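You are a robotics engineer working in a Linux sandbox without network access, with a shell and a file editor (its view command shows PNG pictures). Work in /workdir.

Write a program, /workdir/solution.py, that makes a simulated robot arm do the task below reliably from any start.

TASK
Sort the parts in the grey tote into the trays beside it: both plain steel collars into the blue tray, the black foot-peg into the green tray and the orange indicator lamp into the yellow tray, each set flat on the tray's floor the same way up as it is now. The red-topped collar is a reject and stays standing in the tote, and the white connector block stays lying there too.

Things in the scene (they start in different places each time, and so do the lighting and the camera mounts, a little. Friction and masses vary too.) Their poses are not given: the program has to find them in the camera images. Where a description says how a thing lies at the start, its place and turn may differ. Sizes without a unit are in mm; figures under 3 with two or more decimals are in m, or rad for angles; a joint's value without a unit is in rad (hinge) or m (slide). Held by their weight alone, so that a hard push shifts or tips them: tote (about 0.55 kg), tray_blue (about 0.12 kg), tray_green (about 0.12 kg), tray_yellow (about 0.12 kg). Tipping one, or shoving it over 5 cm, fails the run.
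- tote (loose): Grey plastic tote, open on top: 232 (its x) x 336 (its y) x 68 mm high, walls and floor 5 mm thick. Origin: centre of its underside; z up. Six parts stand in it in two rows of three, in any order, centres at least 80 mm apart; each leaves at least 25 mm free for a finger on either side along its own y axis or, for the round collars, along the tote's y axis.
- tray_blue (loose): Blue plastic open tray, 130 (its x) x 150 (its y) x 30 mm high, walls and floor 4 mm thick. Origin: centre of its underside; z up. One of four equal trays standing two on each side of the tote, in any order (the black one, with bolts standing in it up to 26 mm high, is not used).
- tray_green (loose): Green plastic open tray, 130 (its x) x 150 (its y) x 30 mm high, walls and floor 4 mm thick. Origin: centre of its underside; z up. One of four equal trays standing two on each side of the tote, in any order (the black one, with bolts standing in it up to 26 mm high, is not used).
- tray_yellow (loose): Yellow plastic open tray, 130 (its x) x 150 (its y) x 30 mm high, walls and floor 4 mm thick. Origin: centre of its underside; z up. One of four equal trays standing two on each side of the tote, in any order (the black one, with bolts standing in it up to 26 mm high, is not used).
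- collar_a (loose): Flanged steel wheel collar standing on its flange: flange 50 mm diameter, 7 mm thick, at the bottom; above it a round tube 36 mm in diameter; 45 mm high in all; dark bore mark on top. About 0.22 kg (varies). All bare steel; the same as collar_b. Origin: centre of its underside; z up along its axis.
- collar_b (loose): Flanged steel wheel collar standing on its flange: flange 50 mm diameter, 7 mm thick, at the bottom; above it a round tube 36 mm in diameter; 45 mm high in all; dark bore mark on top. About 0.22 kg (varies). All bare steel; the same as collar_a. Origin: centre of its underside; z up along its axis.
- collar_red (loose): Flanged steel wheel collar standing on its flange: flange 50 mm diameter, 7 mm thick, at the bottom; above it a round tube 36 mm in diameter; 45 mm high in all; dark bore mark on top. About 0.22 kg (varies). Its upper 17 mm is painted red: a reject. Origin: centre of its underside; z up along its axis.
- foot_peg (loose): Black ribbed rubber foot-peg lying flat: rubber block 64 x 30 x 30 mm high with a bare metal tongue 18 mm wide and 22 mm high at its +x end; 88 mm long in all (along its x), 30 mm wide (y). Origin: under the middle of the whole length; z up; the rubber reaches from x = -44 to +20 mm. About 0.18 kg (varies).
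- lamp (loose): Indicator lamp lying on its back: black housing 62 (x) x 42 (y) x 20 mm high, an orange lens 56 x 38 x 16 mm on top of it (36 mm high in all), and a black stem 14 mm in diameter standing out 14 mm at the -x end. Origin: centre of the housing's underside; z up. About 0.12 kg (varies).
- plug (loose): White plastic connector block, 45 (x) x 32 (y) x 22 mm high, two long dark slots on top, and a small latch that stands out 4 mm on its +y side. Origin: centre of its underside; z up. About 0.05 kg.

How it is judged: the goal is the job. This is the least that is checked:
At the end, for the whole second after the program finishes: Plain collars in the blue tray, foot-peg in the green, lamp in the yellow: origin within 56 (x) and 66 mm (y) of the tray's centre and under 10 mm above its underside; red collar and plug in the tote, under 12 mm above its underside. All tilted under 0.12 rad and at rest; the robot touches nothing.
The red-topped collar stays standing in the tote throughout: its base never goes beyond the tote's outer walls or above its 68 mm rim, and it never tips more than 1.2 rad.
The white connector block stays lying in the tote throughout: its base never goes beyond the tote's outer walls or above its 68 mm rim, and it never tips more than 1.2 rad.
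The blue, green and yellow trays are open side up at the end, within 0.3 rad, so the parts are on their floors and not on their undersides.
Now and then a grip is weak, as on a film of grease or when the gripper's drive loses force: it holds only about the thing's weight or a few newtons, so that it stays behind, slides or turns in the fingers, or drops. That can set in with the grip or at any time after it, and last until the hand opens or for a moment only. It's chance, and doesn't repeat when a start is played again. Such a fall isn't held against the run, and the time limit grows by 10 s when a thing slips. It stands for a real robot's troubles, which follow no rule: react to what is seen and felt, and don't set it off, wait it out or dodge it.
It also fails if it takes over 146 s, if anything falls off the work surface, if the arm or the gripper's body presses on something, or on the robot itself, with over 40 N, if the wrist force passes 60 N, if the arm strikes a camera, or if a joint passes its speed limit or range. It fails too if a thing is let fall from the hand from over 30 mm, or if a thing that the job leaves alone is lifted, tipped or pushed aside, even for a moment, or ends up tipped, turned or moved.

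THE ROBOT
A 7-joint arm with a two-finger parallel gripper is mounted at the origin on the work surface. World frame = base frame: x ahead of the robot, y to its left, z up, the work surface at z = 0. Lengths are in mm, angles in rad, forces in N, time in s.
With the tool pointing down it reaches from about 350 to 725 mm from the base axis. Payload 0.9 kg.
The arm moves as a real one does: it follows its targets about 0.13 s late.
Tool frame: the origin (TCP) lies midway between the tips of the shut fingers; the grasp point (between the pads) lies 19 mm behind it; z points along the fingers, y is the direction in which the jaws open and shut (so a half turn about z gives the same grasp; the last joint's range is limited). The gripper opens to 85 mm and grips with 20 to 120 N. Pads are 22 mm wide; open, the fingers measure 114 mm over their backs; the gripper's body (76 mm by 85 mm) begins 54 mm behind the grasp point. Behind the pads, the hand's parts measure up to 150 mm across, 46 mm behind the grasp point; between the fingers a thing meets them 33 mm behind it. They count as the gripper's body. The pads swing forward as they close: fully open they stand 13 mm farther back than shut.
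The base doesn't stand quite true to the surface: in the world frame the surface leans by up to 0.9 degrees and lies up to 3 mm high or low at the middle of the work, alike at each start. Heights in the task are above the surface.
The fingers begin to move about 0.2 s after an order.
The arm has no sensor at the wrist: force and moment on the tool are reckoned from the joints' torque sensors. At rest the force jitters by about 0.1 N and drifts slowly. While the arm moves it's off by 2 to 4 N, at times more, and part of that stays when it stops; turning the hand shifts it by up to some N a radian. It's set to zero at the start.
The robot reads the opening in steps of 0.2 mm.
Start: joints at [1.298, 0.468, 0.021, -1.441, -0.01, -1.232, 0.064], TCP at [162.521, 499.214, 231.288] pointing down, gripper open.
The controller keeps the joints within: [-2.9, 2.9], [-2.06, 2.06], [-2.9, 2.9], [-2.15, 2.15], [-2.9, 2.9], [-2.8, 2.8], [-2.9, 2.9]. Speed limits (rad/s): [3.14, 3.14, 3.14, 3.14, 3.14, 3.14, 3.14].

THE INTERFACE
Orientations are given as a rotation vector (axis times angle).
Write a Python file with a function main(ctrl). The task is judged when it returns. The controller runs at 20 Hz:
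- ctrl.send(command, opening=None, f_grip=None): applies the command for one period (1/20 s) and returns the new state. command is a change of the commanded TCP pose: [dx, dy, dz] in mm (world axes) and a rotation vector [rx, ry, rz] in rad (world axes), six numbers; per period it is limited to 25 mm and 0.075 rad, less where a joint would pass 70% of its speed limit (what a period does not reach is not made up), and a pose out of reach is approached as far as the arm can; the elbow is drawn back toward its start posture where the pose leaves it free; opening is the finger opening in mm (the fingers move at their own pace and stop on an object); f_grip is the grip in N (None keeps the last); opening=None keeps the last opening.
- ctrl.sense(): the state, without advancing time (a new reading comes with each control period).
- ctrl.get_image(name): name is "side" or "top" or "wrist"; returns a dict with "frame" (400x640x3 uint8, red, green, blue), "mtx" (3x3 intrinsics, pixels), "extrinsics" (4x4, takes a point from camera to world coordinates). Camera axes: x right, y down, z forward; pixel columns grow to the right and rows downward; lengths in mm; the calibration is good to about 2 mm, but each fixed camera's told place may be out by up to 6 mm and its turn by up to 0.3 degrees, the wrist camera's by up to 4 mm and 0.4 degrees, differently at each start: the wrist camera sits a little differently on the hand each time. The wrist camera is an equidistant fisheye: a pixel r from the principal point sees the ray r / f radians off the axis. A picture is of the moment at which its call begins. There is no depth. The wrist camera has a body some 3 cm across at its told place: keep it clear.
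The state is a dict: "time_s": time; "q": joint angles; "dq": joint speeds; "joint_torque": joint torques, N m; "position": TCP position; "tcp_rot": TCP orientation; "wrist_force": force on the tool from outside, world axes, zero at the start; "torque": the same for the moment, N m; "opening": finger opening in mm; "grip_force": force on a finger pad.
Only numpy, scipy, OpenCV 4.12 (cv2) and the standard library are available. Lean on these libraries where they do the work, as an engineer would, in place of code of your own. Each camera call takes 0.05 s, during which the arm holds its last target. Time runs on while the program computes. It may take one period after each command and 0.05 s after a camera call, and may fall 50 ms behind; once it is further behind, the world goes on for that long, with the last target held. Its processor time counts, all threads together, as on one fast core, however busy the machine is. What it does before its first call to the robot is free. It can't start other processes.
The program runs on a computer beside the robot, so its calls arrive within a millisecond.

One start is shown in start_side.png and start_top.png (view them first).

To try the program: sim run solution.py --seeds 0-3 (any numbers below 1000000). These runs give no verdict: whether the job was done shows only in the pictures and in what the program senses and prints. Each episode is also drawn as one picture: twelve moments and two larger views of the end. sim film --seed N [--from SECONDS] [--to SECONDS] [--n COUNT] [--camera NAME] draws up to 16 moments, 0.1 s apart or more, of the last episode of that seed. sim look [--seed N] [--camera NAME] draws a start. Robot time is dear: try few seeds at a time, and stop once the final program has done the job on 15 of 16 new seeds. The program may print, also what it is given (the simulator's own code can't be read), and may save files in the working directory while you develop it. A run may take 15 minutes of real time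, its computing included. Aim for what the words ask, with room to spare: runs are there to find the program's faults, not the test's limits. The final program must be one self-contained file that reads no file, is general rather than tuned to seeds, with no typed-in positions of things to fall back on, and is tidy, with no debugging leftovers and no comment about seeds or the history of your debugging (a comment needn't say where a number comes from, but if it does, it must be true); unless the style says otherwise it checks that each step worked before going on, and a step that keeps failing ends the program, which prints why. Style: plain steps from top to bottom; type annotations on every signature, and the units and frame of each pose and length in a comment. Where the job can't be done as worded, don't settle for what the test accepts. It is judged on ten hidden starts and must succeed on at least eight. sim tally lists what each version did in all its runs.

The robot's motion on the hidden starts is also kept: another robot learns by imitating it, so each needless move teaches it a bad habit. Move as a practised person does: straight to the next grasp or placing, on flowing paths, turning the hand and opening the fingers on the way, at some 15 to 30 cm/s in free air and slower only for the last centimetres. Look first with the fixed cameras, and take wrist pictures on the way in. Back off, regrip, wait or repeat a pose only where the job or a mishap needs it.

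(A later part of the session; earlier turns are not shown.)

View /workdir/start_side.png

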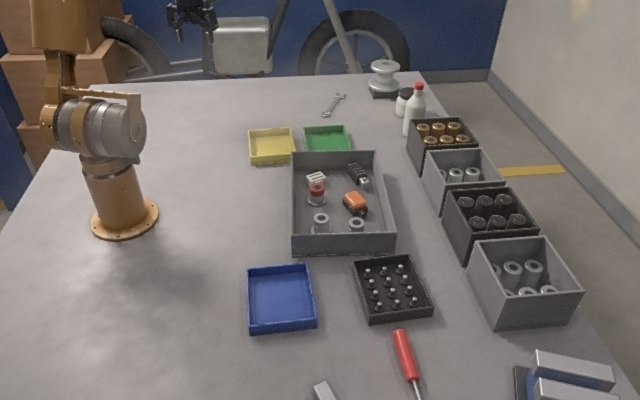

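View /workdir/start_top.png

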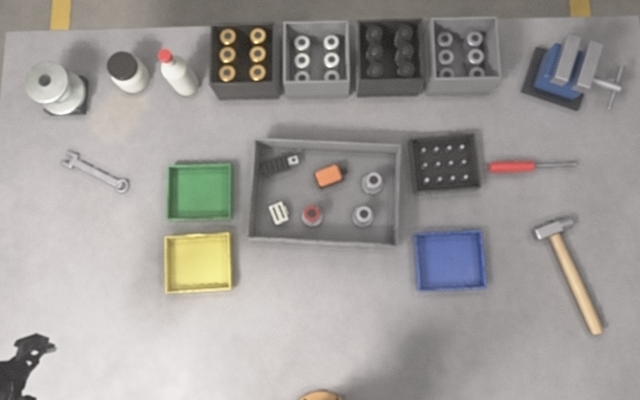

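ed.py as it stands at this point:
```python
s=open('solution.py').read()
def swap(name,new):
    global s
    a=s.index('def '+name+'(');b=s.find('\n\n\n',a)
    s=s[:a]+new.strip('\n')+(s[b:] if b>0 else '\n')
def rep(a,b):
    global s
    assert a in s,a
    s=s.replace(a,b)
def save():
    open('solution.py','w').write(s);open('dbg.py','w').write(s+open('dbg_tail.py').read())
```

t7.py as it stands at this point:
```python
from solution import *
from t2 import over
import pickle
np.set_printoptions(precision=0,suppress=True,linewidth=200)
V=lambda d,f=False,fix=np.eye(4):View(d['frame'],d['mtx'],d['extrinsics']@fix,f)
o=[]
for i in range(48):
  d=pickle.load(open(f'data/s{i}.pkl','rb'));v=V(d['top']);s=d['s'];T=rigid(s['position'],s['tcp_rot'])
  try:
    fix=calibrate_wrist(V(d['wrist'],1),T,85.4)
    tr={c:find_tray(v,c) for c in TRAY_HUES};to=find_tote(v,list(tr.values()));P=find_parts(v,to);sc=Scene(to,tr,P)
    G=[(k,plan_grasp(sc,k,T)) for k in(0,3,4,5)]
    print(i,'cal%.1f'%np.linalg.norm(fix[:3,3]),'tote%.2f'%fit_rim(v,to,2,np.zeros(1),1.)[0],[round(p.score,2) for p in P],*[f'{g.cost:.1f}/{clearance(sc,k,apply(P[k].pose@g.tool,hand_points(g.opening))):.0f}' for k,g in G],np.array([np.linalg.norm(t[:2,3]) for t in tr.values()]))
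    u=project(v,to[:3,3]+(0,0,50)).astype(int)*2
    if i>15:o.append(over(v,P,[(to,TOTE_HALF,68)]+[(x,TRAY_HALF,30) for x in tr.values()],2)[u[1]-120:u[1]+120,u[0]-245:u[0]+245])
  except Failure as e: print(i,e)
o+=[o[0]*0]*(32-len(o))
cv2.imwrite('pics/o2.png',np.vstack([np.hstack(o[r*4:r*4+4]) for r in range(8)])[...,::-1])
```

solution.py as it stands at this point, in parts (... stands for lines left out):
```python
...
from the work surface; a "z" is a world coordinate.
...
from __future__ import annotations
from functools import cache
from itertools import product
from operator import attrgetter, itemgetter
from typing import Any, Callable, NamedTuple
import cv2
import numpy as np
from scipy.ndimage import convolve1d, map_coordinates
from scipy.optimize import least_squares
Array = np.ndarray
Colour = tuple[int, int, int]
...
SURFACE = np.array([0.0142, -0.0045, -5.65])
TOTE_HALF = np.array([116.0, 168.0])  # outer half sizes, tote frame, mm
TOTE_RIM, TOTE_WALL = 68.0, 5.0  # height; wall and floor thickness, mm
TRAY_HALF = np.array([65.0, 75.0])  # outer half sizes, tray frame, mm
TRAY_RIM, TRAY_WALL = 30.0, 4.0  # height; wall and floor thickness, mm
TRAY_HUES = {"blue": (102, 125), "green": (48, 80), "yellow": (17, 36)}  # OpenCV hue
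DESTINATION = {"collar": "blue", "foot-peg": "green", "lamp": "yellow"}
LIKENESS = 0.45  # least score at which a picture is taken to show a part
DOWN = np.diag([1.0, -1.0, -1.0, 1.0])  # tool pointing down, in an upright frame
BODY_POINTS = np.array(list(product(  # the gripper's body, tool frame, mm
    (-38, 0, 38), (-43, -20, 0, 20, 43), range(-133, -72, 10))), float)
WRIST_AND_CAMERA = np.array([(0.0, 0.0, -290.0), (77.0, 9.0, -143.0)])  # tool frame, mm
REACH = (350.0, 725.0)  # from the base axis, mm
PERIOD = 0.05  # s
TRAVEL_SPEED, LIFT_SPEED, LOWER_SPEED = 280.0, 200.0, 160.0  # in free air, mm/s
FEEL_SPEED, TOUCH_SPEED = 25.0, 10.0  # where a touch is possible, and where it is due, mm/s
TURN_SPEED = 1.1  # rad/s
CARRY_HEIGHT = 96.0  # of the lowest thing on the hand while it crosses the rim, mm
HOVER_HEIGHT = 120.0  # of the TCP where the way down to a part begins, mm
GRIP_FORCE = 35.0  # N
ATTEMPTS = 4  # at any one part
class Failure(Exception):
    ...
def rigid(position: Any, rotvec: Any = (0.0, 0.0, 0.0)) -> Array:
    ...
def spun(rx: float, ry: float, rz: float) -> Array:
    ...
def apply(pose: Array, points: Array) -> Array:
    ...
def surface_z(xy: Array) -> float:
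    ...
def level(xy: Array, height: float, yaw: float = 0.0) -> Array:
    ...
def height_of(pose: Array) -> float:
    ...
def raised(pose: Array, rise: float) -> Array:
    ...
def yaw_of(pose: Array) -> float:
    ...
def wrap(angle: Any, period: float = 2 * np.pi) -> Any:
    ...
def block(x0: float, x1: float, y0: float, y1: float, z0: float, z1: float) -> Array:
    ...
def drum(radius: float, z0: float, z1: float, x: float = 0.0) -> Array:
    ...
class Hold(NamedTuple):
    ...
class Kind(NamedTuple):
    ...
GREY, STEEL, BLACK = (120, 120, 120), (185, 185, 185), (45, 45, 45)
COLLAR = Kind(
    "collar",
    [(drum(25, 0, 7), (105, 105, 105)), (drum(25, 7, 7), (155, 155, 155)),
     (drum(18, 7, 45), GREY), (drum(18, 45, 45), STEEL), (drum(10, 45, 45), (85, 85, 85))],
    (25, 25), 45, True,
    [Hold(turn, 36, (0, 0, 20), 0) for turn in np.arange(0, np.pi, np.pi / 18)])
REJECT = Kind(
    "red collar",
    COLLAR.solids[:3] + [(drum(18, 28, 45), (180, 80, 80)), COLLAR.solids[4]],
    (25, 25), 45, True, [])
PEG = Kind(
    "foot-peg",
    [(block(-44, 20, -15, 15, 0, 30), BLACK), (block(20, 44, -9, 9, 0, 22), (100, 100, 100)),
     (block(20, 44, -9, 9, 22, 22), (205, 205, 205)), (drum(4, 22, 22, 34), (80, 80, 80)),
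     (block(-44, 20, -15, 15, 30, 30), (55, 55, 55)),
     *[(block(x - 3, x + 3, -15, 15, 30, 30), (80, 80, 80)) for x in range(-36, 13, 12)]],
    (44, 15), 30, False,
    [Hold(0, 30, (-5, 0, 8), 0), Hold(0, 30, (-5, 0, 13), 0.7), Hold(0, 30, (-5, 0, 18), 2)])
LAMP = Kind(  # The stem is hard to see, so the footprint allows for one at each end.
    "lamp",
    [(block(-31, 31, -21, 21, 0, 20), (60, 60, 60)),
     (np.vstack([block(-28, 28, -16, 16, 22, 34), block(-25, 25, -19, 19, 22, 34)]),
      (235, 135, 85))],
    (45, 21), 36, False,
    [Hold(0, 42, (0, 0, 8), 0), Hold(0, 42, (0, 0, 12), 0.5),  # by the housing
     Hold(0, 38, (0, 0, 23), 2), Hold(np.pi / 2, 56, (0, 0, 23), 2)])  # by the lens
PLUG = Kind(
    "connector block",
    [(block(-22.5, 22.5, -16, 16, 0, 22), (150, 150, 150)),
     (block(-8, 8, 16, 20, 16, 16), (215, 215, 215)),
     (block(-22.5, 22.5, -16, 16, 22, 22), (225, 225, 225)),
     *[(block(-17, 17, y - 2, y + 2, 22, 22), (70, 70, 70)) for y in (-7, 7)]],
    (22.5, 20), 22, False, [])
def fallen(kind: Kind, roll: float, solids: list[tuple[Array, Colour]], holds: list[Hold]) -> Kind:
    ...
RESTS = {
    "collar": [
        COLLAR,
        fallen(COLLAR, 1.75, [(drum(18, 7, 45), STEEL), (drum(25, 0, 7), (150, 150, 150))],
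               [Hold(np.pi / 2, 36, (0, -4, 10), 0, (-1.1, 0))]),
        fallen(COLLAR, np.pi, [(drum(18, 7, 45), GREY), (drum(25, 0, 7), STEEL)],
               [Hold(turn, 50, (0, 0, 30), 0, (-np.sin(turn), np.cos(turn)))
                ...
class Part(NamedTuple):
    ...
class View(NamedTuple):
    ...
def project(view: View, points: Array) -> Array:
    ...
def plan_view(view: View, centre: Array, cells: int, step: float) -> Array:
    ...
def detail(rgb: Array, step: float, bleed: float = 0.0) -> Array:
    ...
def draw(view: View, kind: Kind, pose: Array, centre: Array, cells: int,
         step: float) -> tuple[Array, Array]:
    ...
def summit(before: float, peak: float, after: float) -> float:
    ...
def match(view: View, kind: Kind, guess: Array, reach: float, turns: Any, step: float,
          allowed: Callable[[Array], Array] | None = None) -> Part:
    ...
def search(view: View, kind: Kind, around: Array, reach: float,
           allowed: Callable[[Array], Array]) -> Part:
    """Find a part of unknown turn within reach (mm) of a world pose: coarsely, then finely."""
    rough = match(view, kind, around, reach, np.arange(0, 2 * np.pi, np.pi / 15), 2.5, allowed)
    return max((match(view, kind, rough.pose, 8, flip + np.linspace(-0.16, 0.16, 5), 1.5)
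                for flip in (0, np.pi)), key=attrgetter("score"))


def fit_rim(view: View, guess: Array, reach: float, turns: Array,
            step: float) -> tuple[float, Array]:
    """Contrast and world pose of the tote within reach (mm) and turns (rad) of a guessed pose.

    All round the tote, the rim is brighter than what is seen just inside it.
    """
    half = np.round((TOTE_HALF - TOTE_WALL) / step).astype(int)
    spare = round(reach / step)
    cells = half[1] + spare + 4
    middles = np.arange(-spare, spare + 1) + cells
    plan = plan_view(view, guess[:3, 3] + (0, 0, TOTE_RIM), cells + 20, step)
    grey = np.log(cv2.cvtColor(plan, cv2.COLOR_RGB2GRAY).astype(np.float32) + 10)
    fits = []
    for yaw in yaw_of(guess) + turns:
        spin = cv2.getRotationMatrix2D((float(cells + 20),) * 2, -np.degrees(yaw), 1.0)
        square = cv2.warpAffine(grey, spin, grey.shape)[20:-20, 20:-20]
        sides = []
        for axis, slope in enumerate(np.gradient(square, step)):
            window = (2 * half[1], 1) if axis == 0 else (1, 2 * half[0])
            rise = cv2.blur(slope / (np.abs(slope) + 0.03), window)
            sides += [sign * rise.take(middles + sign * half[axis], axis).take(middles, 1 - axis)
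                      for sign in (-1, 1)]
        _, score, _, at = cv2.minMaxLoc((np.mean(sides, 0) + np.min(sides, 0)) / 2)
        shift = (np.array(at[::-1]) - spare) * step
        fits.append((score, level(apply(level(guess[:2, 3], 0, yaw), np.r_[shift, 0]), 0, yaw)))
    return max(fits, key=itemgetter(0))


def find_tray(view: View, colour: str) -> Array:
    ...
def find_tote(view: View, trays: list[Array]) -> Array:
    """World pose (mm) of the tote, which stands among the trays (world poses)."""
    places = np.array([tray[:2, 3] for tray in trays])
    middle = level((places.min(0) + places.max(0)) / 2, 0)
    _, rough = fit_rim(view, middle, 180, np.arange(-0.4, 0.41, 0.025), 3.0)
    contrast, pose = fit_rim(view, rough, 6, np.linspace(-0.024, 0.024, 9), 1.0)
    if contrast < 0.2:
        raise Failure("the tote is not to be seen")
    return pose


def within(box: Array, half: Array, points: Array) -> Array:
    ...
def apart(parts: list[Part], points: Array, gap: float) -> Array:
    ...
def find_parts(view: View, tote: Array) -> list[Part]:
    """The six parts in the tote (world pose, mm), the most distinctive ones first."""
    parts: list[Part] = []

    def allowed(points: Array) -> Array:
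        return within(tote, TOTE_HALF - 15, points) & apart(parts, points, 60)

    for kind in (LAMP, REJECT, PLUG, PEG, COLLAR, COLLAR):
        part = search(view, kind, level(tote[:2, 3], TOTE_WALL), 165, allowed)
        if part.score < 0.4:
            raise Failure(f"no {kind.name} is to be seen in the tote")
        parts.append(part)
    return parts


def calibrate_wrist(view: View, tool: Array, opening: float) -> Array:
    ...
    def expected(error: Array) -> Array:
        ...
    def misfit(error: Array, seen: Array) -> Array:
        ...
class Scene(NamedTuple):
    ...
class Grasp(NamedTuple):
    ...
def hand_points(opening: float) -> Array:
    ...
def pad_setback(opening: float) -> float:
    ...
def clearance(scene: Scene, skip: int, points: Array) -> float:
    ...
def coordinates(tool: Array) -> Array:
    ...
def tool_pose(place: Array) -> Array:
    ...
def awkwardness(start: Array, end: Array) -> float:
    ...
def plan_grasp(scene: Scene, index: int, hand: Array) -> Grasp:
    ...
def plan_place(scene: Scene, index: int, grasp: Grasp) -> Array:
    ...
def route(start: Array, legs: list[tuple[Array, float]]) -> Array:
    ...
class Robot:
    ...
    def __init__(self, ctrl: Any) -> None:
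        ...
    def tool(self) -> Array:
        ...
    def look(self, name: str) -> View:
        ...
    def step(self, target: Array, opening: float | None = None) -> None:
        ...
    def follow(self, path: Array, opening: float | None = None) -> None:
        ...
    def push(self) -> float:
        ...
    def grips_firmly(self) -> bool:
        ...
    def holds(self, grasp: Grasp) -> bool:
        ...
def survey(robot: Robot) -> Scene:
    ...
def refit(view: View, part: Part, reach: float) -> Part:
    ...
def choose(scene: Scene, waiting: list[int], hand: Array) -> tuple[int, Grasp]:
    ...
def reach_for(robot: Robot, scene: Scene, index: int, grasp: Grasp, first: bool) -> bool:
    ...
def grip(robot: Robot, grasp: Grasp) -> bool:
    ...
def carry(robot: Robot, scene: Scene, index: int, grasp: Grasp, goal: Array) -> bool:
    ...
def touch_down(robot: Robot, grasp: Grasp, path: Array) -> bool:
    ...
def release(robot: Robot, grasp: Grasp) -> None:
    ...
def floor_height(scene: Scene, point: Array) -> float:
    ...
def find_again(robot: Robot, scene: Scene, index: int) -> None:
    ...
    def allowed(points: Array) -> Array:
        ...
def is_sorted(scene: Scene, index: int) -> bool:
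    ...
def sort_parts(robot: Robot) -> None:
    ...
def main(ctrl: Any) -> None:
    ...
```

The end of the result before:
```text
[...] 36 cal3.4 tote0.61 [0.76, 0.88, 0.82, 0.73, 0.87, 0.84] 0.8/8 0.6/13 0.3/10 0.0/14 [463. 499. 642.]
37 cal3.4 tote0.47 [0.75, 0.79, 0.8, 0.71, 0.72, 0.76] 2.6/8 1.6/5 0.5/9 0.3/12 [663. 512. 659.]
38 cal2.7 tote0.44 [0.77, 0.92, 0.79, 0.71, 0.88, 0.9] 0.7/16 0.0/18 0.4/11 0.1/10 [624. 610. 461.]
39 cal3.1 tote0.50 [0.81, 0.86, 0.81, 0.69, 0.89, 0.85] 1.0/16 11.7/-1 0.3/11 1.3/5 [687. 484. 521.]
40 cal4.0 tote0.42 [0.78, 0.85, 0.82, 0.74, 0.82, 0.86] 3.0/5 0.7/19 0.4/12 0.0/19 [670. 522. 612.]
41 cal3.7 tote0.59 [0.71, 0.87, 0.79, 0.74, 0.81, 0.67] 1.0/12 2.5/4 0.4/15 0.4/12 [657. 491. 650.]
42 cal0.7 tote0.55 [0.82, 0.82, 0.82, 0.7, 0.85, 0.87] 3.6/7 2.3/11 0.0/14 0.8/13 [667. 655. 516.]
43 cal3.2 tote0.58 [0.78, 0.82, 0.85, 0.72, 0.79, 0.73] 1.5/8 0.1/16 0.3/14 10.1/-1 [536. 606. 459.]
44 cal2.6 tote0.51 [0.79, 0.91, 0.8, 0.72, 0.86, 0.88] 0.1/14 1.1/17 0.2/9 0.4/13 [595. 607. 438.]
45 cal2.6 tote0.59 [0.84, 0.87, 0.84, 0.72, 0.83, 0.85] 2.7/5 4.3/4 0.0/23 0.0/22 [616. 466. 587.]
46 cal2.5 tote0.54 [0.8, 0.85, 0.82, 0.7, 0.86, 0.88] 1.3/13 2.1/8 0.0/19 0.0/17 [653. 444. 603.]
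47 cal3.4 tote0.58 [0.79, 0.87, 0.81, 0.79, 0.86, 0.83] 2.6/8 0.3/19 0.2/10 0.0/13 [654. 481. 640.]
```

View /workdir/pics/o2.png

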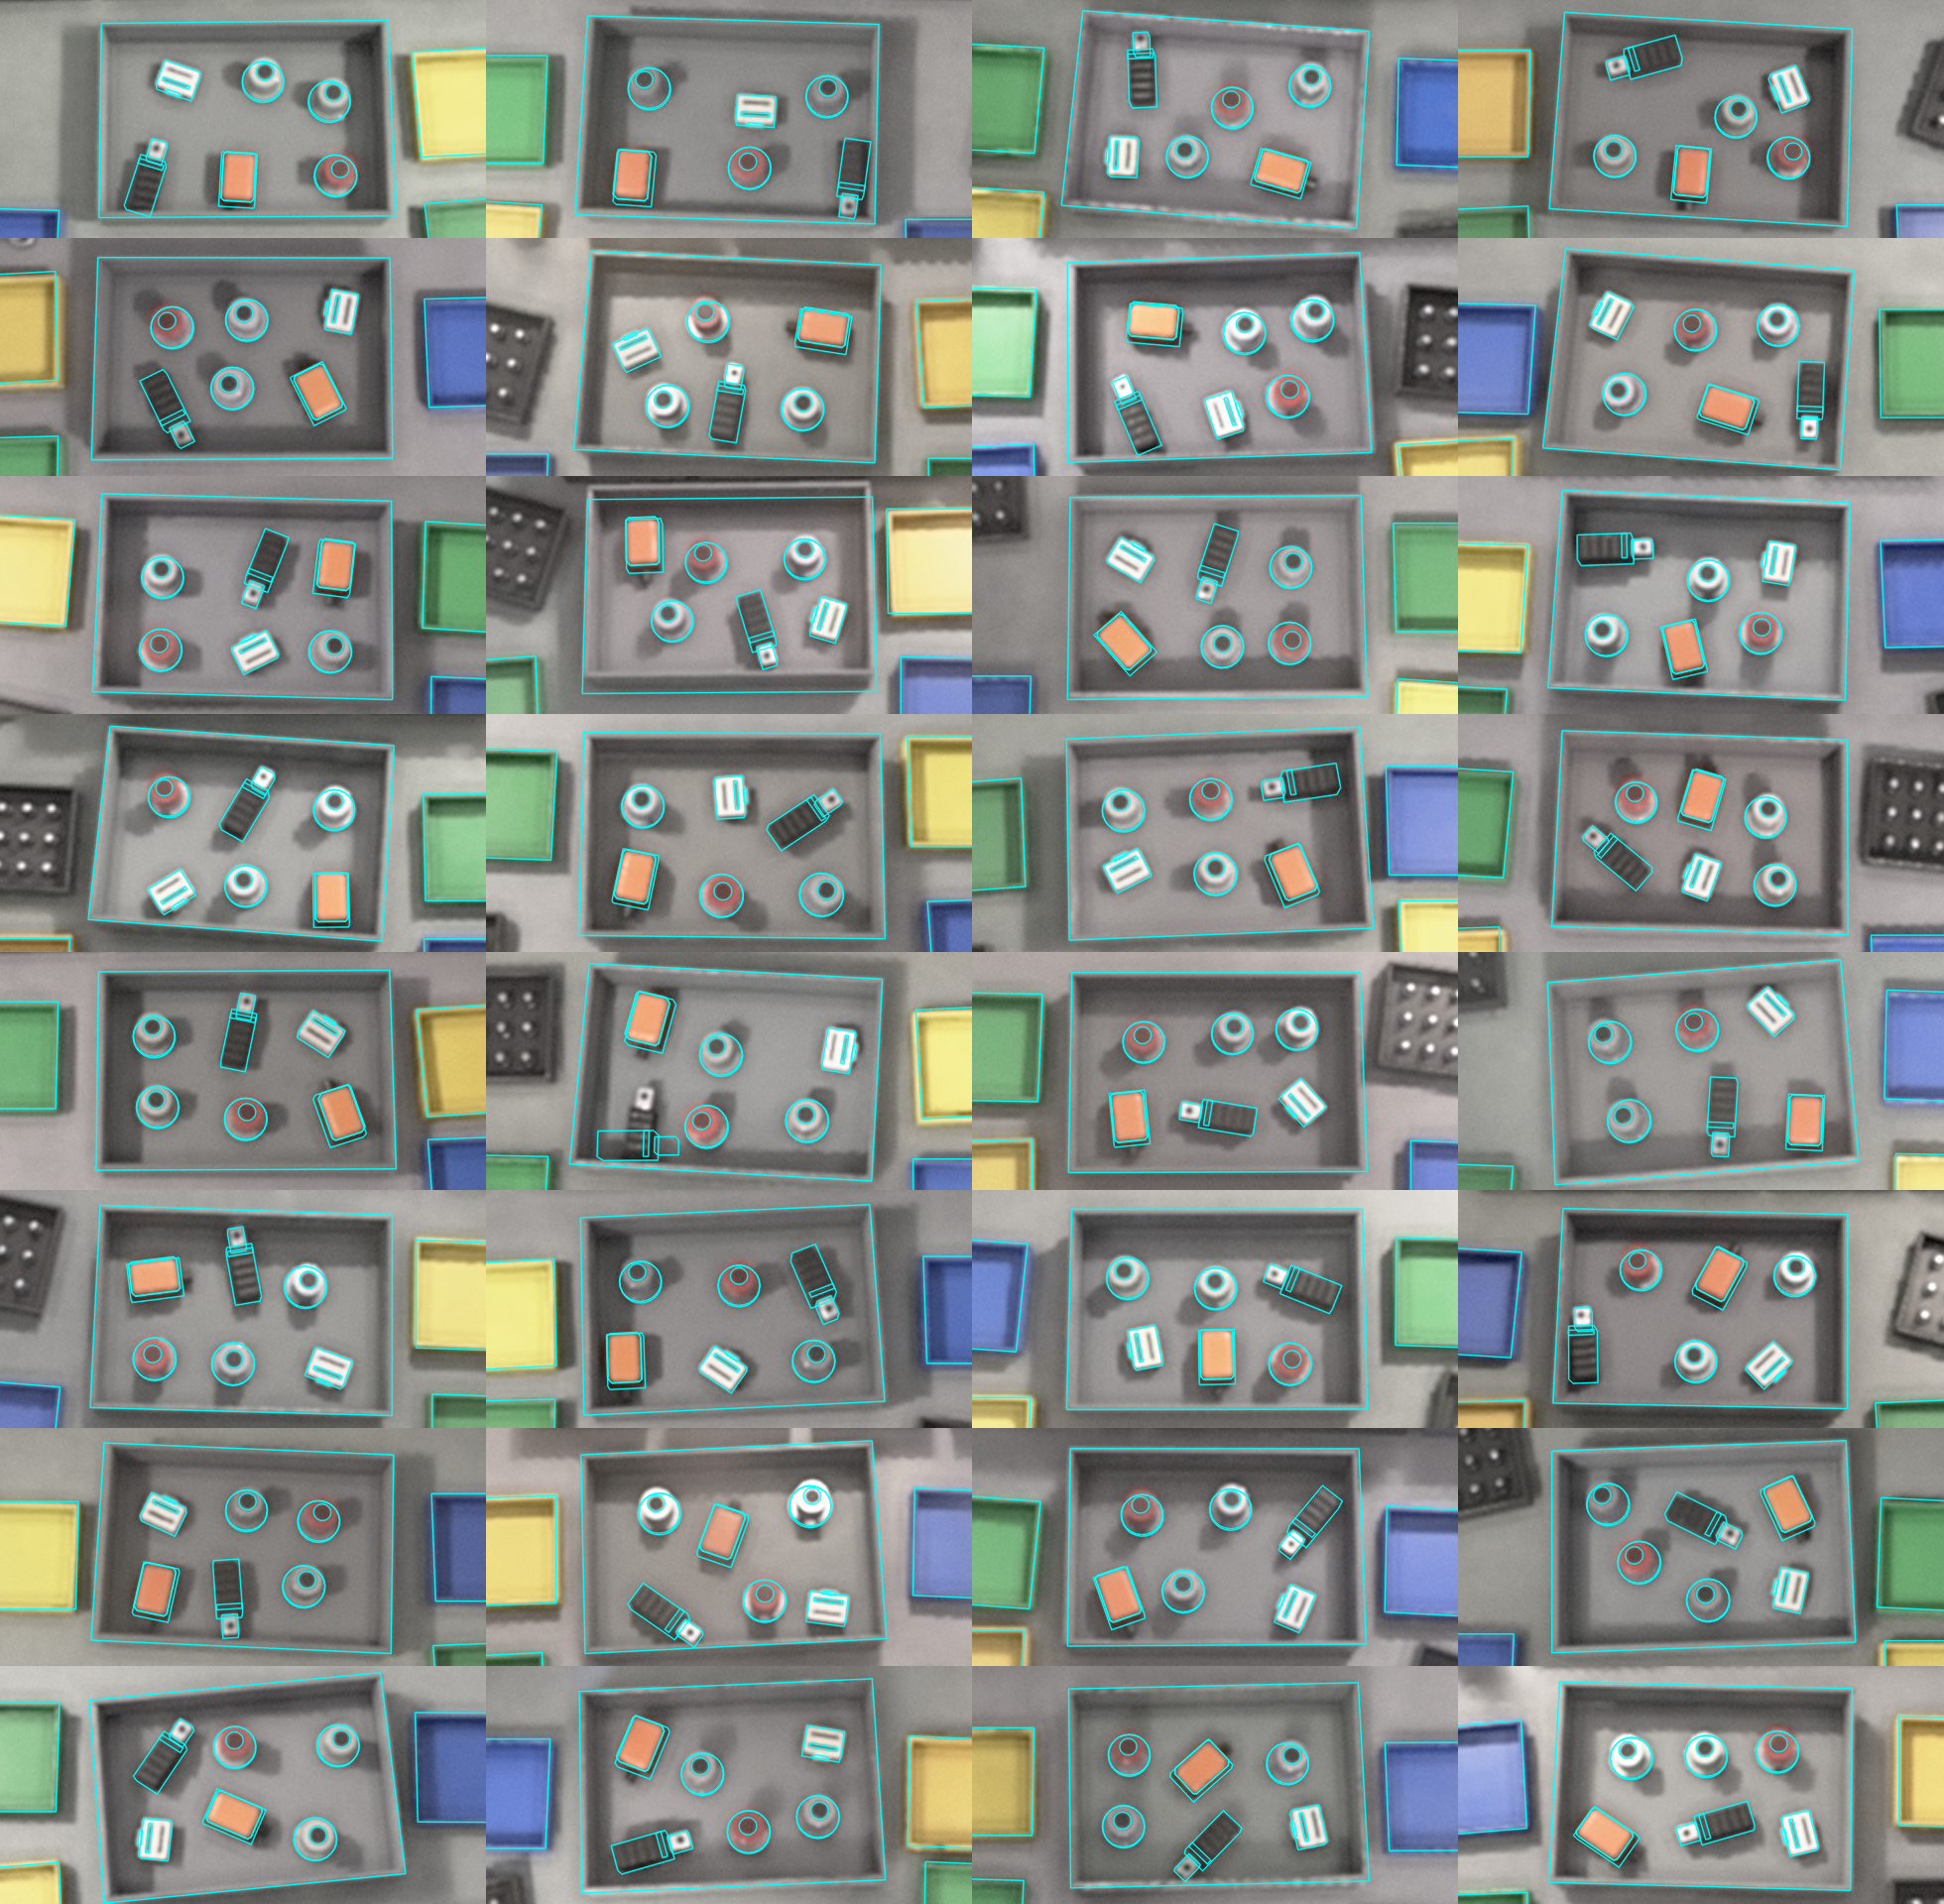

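```bash
cd /workdir; cat > t8.py <<'E'
from solution import *
import pickle
from scipy.ndimage import maximum_filter1d as mf
np.set_printoptions(precision=2,suppress=True,linewidth=200)
V=lambda d,f=False,fix=np.eye(4):View(d['frame'],d['mtx'],d['extrinsics']@fix,f)
off=np.arange(-50,51.)
def lines(v,to,ax,sg):
    P=np.zeros((100,101,3));P[...,1-ax]=np.linspace(-1,1,100)[:,None]*(TOTE_HALF[1-ax]-5);P[...,ax]=sg*(TOTE_HALF[ax]-2.5)+off;P[...,2]=68
    g=np.log(cv2.cvtColor(v.rgb,cv2.COLOR_RGB2GRAY).astype(np.float32)+10)
    return cv2.remap(g,project(v,apply(to,P)).astype(np.float32),None,cv2.INTER_LINEAR)
sat=lambda x,c:x/(np.abs(x)+c)
R={};o=[]
for i in range(48):
    d=pickle.load(open(f'data/s{i}.pkl','rb'));v=V(d['top']);w=V(d['side'])
    to=find_tote(v,[find_tray(v,c) for c in TRAY_HUES])
    if i in(17,33,19,13): o.append(plan_view(v,to[:3,3]+(0,0,68),220,1.))
    for ax in(0,1):
        st=[];ri=[];si=[];lap=[]
        for sg in(-1,1):
            g=lines(v,to,ax,sg);S=lambda k:np.roll(g,-sg*k,1)
            st.append(sat(g-S(-5),.12).mean(0));ri.append(sat(np.maximum(g-np.maximum(S(-5),S(5)),0),.06).mean(0));lap.append(sat(g-(S(-5)+S(5))/2,.08).mean(0))
            g=lines(w,to,ax,sg);si.append(mf(np.abs(sat(S(1)-S(-1),.06).mean(0)),5))
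        m=lambda x:(np.mean(x,0)+np.min(x,0))/2
        for n,p in dict(step=m(st),ridge=m(st)+np.mean(ri,0),lap=m(lap),side=m(st)+mf(m(si),13),all=m(st)+np.mean(ri,0)+mf(m(si),13)).items():
            p=p[8:-8];f=off[8:-8];k=p.argmax();R.setdefault(n,[]).append((round(float(p[np.abs(f-f[k])>7].max()/p[k]),2),i,ax,int(f[k])))
for n,r in R.items(): print(n,sorted(r)[-6:],[x for x in r if abs(x[3])>2])
cv2.imwrite('pics/o3.png',np.hstack(o)[...,::-1])
d=pickle.load(open(f'data/s33.pkl','rb'));v=V(d['top']);to=find_tote(v,[find_tray(v,c) for c in TRAY_HUES]);P=find_parts(v,to);print([p.pose[:2,3] for p in P]);print(search(v,PEG,level(to[:2,3],5),165,None)[1:])
E
python3 t8.py
```

View /workdir/pics/o3.png

```text
step [(0.8, 37, 0, 1), (0.8, 39, 0, 2), (0.88, 12, 0, 2), (0.94, 30, 0, -14), (0.95, 13, 0, 2), (0.98, 19, 0, -13)] [(0.98, 19, 0, -13), (0.94, 30, 0, -14)]
ridge [(0.56, 32, 0, 1), (0.62, 25, 0, 20), (0.64, 12, 0, 1), (0.73, 13, 0, 1), (0.78, 19, 0, 1), (0.82, 30, 0, 1)] [(0.62, 25, 0, 20)]
lap [(0.51, 32, 0, 1), (0.52, 24, 0, 1), (0.53, 12, 0, 1), (0.54, 21, 1, 0), (0.66, 11, 1, 0), (0.88, 6, 1, -1)] [(0.38, 22, 1, -4), (0.39, 25, 0, 20), (0.26, 42, 1, 3)]
side [(0.93, 45, 0, -3), (0.94, 1, 1, -14), (0.94, 23, 0, 1), (0.94, 44, 1, 42), (0.97, 24, 1, -18), (0.98, 40, 0, 1)] [(0.94, 1, 1, -14), (0.86, 9, 0, -15), (0.86, 12, 0, -15), (0.91, 13, 0, -9), (0.97, 24, 1, -18), (0.79, 25, 0, 20), (0.92, 33, 1, -14), (0.58, 39, 1, -3), (0.94, 44, 1, 42), (0.93, 45, 0, -3)]
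all [(0.75, 35, 1, -1), (0.75, 44, 0, 1), (0.82, 19, 0, 1), (0.83, 33, 1, 0), (0.96, 12, 0, 1), (0.97, 13, 0, 1)] [(0.58, 25, 0, 20), (0.71, 45, 0, -3)]
[array([630.74, 223.93]), array([507.39, 152.99]), array([599.67,  -0.4 ]), array([481.59, 229.59]), array([594.13, 139.3 ]), array([516.57,  35.01])]
(array([[ -0.98,  -0.21,   0.01, 514.37],
       [  0.21,  -0.98,  -0.01, 220.19],
       [  0.01,  -0.  ,   1.  ,   5.66],
       [  0.  ,   0.  ,   0.  ,   1.  ]]), 0.08318369835615158)
```

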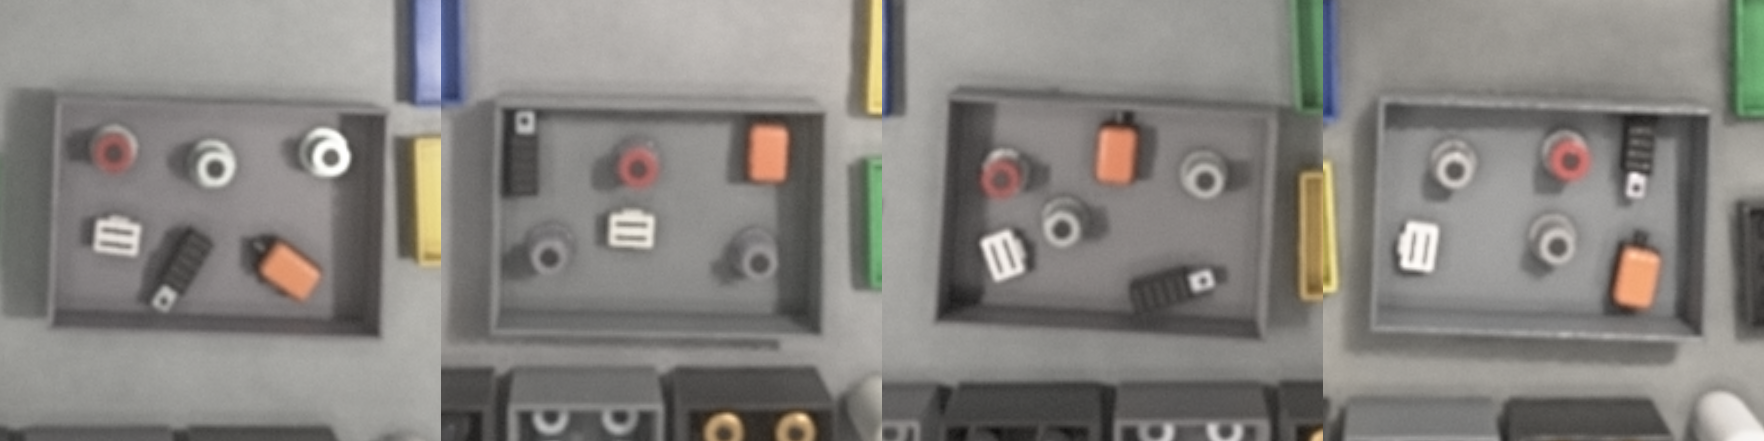

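```bash
cd /workdir; python3 - <<'E'
from ed import *
rep("All round the tote, the rim is brighter than what is seen just inside it.","The rim shows as a thin line, brighter than its surroundings, above all on the inner side.")
rep("(TOTE_HALF - TOTE_WALL) / step).astype(int)\n    spare = round(reach / step)\n    cells = half[1] + spare + 4","(TOTE_HALF - TOTE_WALL / 2) / step).astype(int)\n    spare, beside = round(reach / step), round(TOTE_WALL / step)\n    cells = half[1] + spare + beside")
a=s.index("        for axis, slope in enumerate");b=s.index("        _, score, _, at = cv2.minMaxLoc((np.mean")
rep(s[a:b],'''        for axis, sign in product((0, 1), (-1, 1)):
            ridge = (square - 0.6 * np.roll(square, sign * beside, axis)
                     - 0.4 * np.roll(square, -sign * beside, axis))
            window = (2 * half[1], 1) if axis == 0 else (1, 2 * half[0])
            line = cv2.blur(ridge / (np.abs(ridge) + 0.08), window)
            sides.append(line.take(middles + sign * half[axis], axis).take(middles, 1 - axis))
''')
rep("np.arange(-0.4, 0.41, 0.025)","np.arange(-0.4, 0.41, 0.02)")
rep('''    parts: list[Part] = []
''','''    # The rim and all beyond it is painted over, so that only the parts have strong edges.
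    x, y = TOTE_HALF - TOTE_WALL - 2
    mouth = project(view, apply(tote, block(-x, x, -y, y, TOTE_RIM, TOTE_RIM)))
    inside = cv2.fillConvexPoly(np.zeros(view.rgb.shape[:2], np.uint8),
                                cv2.convexHull(mouth.round().astype(np.int32)), 1)
    weight = inside[..., None] + np.float32(1e-4)
    paint = cv2.blur(view.rgb * weight, (11, 11)) / cv2.blur(weight, (11, 11))[..., None]
    view = view._replace(rgb=np.where(inside[..., None], view.rgb, paint).astype(np.uint8))
    parts: list[Part] = []
''')
rep("np.arange(0, 2 * np.pi, np.pi / 15)","np.arange(0, 2 * np.pi, np.pi / 20)")
rep("(LAMP, REJECT, PLUG, PEG, COLLAR, COLLAR)","(LAMP, REJECT, PLUG, COLLAR, COLLAR, PEG)")
save()
E
cat > t9.py <<'E'
import solution as S
from solution import *
import pickle
np.set_printoptions(precision=0,suppress=True,linewidth=200)
V=lambda d,f=False,fix=np.eye(4):View(d['frame'],d['mtx'],d['extrinsics']@fix,f)
s0=S.search
def s1(v,k,a,r,al):
    p=s0(v,k,a,r,al)
    if k is PEG:
        T=np.arange(0,2*np.pi,np.pi/20)
        print('%.2f %.2f rival %.2f'%(p.score,match(v,k,a,r,T,2.5,al).score,match(v,k,a,r,T[np.abs(wrap(T-yaw_of(p.pose)))>.5],2.5,al).score),end=' ')
    return p
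S.search=s1
for i in range(48):
    d=pickle.load(open(f'data/s{i}.pkl','rb'));v=V(d['top']);s=d['s'];T0=rigid(s['position'],s['tcp_rot'])
    print(i,end=' ');tr={c:find_tray(v,c) for c in TRAY_HUES};to=find_tote(v,list(tr.values()));P=find_parts(v,to);sc=Scene(to,tr,P);o=[]
    for p,w in((P[0],21),(P[5],15)):
        T=np.linalg.inv(to)@p.pose
        o.append(min(next(t for t in range(400) if (np.abs(apply(T,np.array([0,sg*(w+t),0]))[:2])>TOTE_HALF-5).any()) for sg in(-1,1)))
    G=[(k,plan_grasp(sc,k,T0)) for k in(0,5,3,4)]
    print(to[:2,3],'%.2f'%fit_rim(v,to,2,np.zeros(1),1.)[0],o,*[f'{g.cost:.1f}/{clearance(sc,k,apply(P[k].pose@g.tool,hand_points(g.opening))):.0f}' for k,g in G])
    if i==17: cv2.imwrite('pics/o3.png',np.hstack([cv2.resize(d[n]['frame'][90:290,170:450],None,fx=3,fy=3,interpolation=cv2.INTER_CUBIC) for n in('top','side')])[...,::-1])
E
OMP_NUM_THREADS=1 python3 t9.py
```

View /workdir/pics/o3.png

```text
0 0.71 0.68 rival 0.52 [533. -75.] 0.64 [33, 24] 4.8/5 8.6/4 0.0/12 0.2/11
1 0.67 0.65 rival 0.48 [594. 101.] 0.66 [41, 45] 4.4/8 1.3/7 0.2/14 0.0/21
2 0.64 0.62 rival 0.49 [523. -76.] 0.67 [63, 40] 0.6/11 3.9/5 0.1/10 0.2/11
3 0.76 0.69 rival 0.51 [595.   7.] 0.71 [138, 80] 0.8/14 1.8/8 0.0/11 0.4/14
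4 0.79 0.74 rival 0.42 [539.  -2.] 0.56 [39, 147] 3.8/9 1.5/6 0.4/11 0.3/12
5 0.59 0.50 rival 0.42 [571.  27.] 0.63 [34, 44] 4.1/8 4.0/6 0.4/13 0.0/16
6 0.74 0.70 rival 0.40 [533. -28.] 0.47 [35, 41] 2.6/26 2.6/4 0.0/13 0.0/10
7 0.69 0.62 rival 0.46 [572.  34.] 0.71 [39, 129] 3.0/11 0.5/17 0.5/15 0.4/14
8 0.62 0.62 rival 0.46 [550.  10.] 0.67 [41, 148] 3.6/4 0.7/18 0.0/15 0.3/13
9 0.72 0.69 rival 0.43 [594.  21.] 0.67 [28, 87] 6.0/4 0.1/17 0.0/14 0.3/10
10 0.73 0.69 rival 0.49 [507.  81.] 0.63 [47, 78] 1.7/7 3.3/4 0.0/24 0.2/10
11 0.67 0.65 rival 0.46 [ 482. -100.] 0.63 [80, 65] 0.4/8 1.4/9 0.1/10 0.4/15
12 0.75 0.71 rival 0.51 [584.  40.] 0.65 [146, 47] 0.6/11 0.5/8 0.3/10 0.4/14
13 0.71 0.67 rival 0.45 [540. 124.] 0.52 [43, 87] 1.9/7 1.1/14 0.2/12 5.8/1
14 0.82 0.82 rival 0.47 [549.  21.] 0.72 [45, 149] 1.4/7 1.3/8 0.4/16 0.2/12
15 0.72 0.72 rival 0.55 [545. 129.] 0.68 [54, 67] 0.8/16 0.5/9 0.2/10 0.2/12
16 0.63 0.61 rival 0.41 [586. -95.] 0.63 [135, 37] 0.8/19 4.7/5 0.4/11 0.0/20
17 0.66 0.62 rival 0.46 [587.  82.] 0.67 [30, 6] 5.3/6 10.7/-0 0.0/11 0.1/10
18 0.71 0.70 rival 0.46 [579.  25.] 0.57 [41, 50] 2.1/6 0.9/11 0.0/17 1.5/5
19 0.75 0.71 rival 0.49 [582. -80.] 0.56 [135, 21] 0.8/21 12.9/-2 0.1/12 0.0/14
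20 0.74 0.72 rival 0.47 [504.  93.] 0.62 [68, 68] 0.5/19 0.5/11 0.0/20 0.3/11
21 0.73 0.72 rival 0.46 [594.  69.] 0.71 [44, 148] 1.7/5 1.1/9 0.2/11 0.3/12
22 0.71 0.65 rival 0.47 [564. -14.] 0.71 [38, 52] 2.8/23 0.5/10 0.0/14 1.2/5
23 0.70 0.70 rival 0.58 [486. 110.] 0.70 [41, 21] 2.1/5 13.6/1 0.4/14 0.0/12
24 0.77 0.77 rival 0.47 [570. -30.] 0.66 [35, 135] 4.4/7 1.0/18 0.0/21 0.7/8
25 0.78 0.76 rival 0.49 [610.  37.] 0.67 [35, 122] 4.6/6 0.6/24 0.0/13 0.0/15
26 0.79 0.79 rival 0.47 [479.  -2.] 0.57 [53, 156] 2.0/5 0.9/20 0.0/14 0.3/12
27 0.68 0.61 rival 0.53 [533.  36.] 0.66 [128, 37] 0.6/17 4.1/7 0.3/12 0.0/11
28 0.69 0.68 rival 0.47 [592.  59.] 0.73 [35, 127] 4.5/4 1.1/21 0.3/11 0.3/10
29 0.72 0.72 rival 0.49 [529. -89.] 0.65 [35, 85] 2.9/9 1.3/23 1.0/7 1.2/5
30 0.75 0.69 rival 0.48 [546. -44.] 0.61 [61, 32] 0.5/16 5.9/4 0.0/17 0.0/11
31 0.70 0.71 rival 0.46 [568. -31.] 0.67 [148, 83] 1.0/10 0.2/10 0.2/10 0.0/20
32 0.73 0.68 rival 0.45 [593. -67.] 0.57 [33, 148] 4.0/8 0.9/21 0.0/22 1.1/6
33 0.55 0.51 rival 0.46 [562. 123.] 0.69 [39, 46] 3.7/5 1.4/7 0.0/22 0.0/13
34 0.75 0.74 rival 0.49 [497. -47.] 0.62 [41, 51] 2.8/4 0.2/10 0.3/11 0.7/9
35 0.78 0.72 rival 0.49 [538.  85.] 0.59 [29, 132] 5.8/6 0.8/31 0.0/14 1.1/6
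36 0.74 0.66 rival 0.44 [532. -32.] 0.67 [48, 148] 1.0/7 0.6/13 0.3/11 0.0/13
37 0.70 0.76 rival 0.54 [589.   3.] 0.56 [15, 48] 2.7/8 1.3/6 0.3/11 0.4/9
38 0.71 0.66 rival 0.49 [515.  15.] 0.64 [143, 66] 0.7/16 0.0/17 0.4/11 0.3/9
39 0.70 0.69 rival 0.58 [584.  30.] 0.70 [115, 4] 1.0/16 11.0/-1 0.3/12 1.4/5
40 0.74 0.73 rival 0.53 [568. -50.] 0.57 [41, 133] 3.2/5 0.7/19 0.0/19 0.4/11
41 0.74 0.73 rival 0.49 [580.   2.] 0.62 [143, 38] 1.0/12 2.9/6 0.4/14 0.4/13
42 0.70 0.65 rival 0.53 [600. -12.] 0.68 [34, 49] 3.9/8 2.7/8 0.8/11 0.0/14
43 0.72 0.71 rival 0.51 [567.  64.] 0.71 [50, 70] 1.4/5 0.1/16 0.3/14 10.1/-1
44 0.72 0.69 rival 0.45 [494. -23.] 0.69 [75, 78] 0.1/14 1.1/16 0.3/9 0.4/13
45 0.73 0.72 rival 0.56 [532.  27.] 0.60 [44, 34] 3.2/5 4.3/4 0.0/23 0.0/22
46 0.75 0.74 rival 0.41 [552. -84.] 0.56 [89, 48] 1.3/12 2.2/8 0.0/18 0.0/18
47 0.79 0.73 rival 0.54 [558.  13.] 0.73 [46, 60] 2.6/8 0.3/19 0.2/10 0.0/13
```

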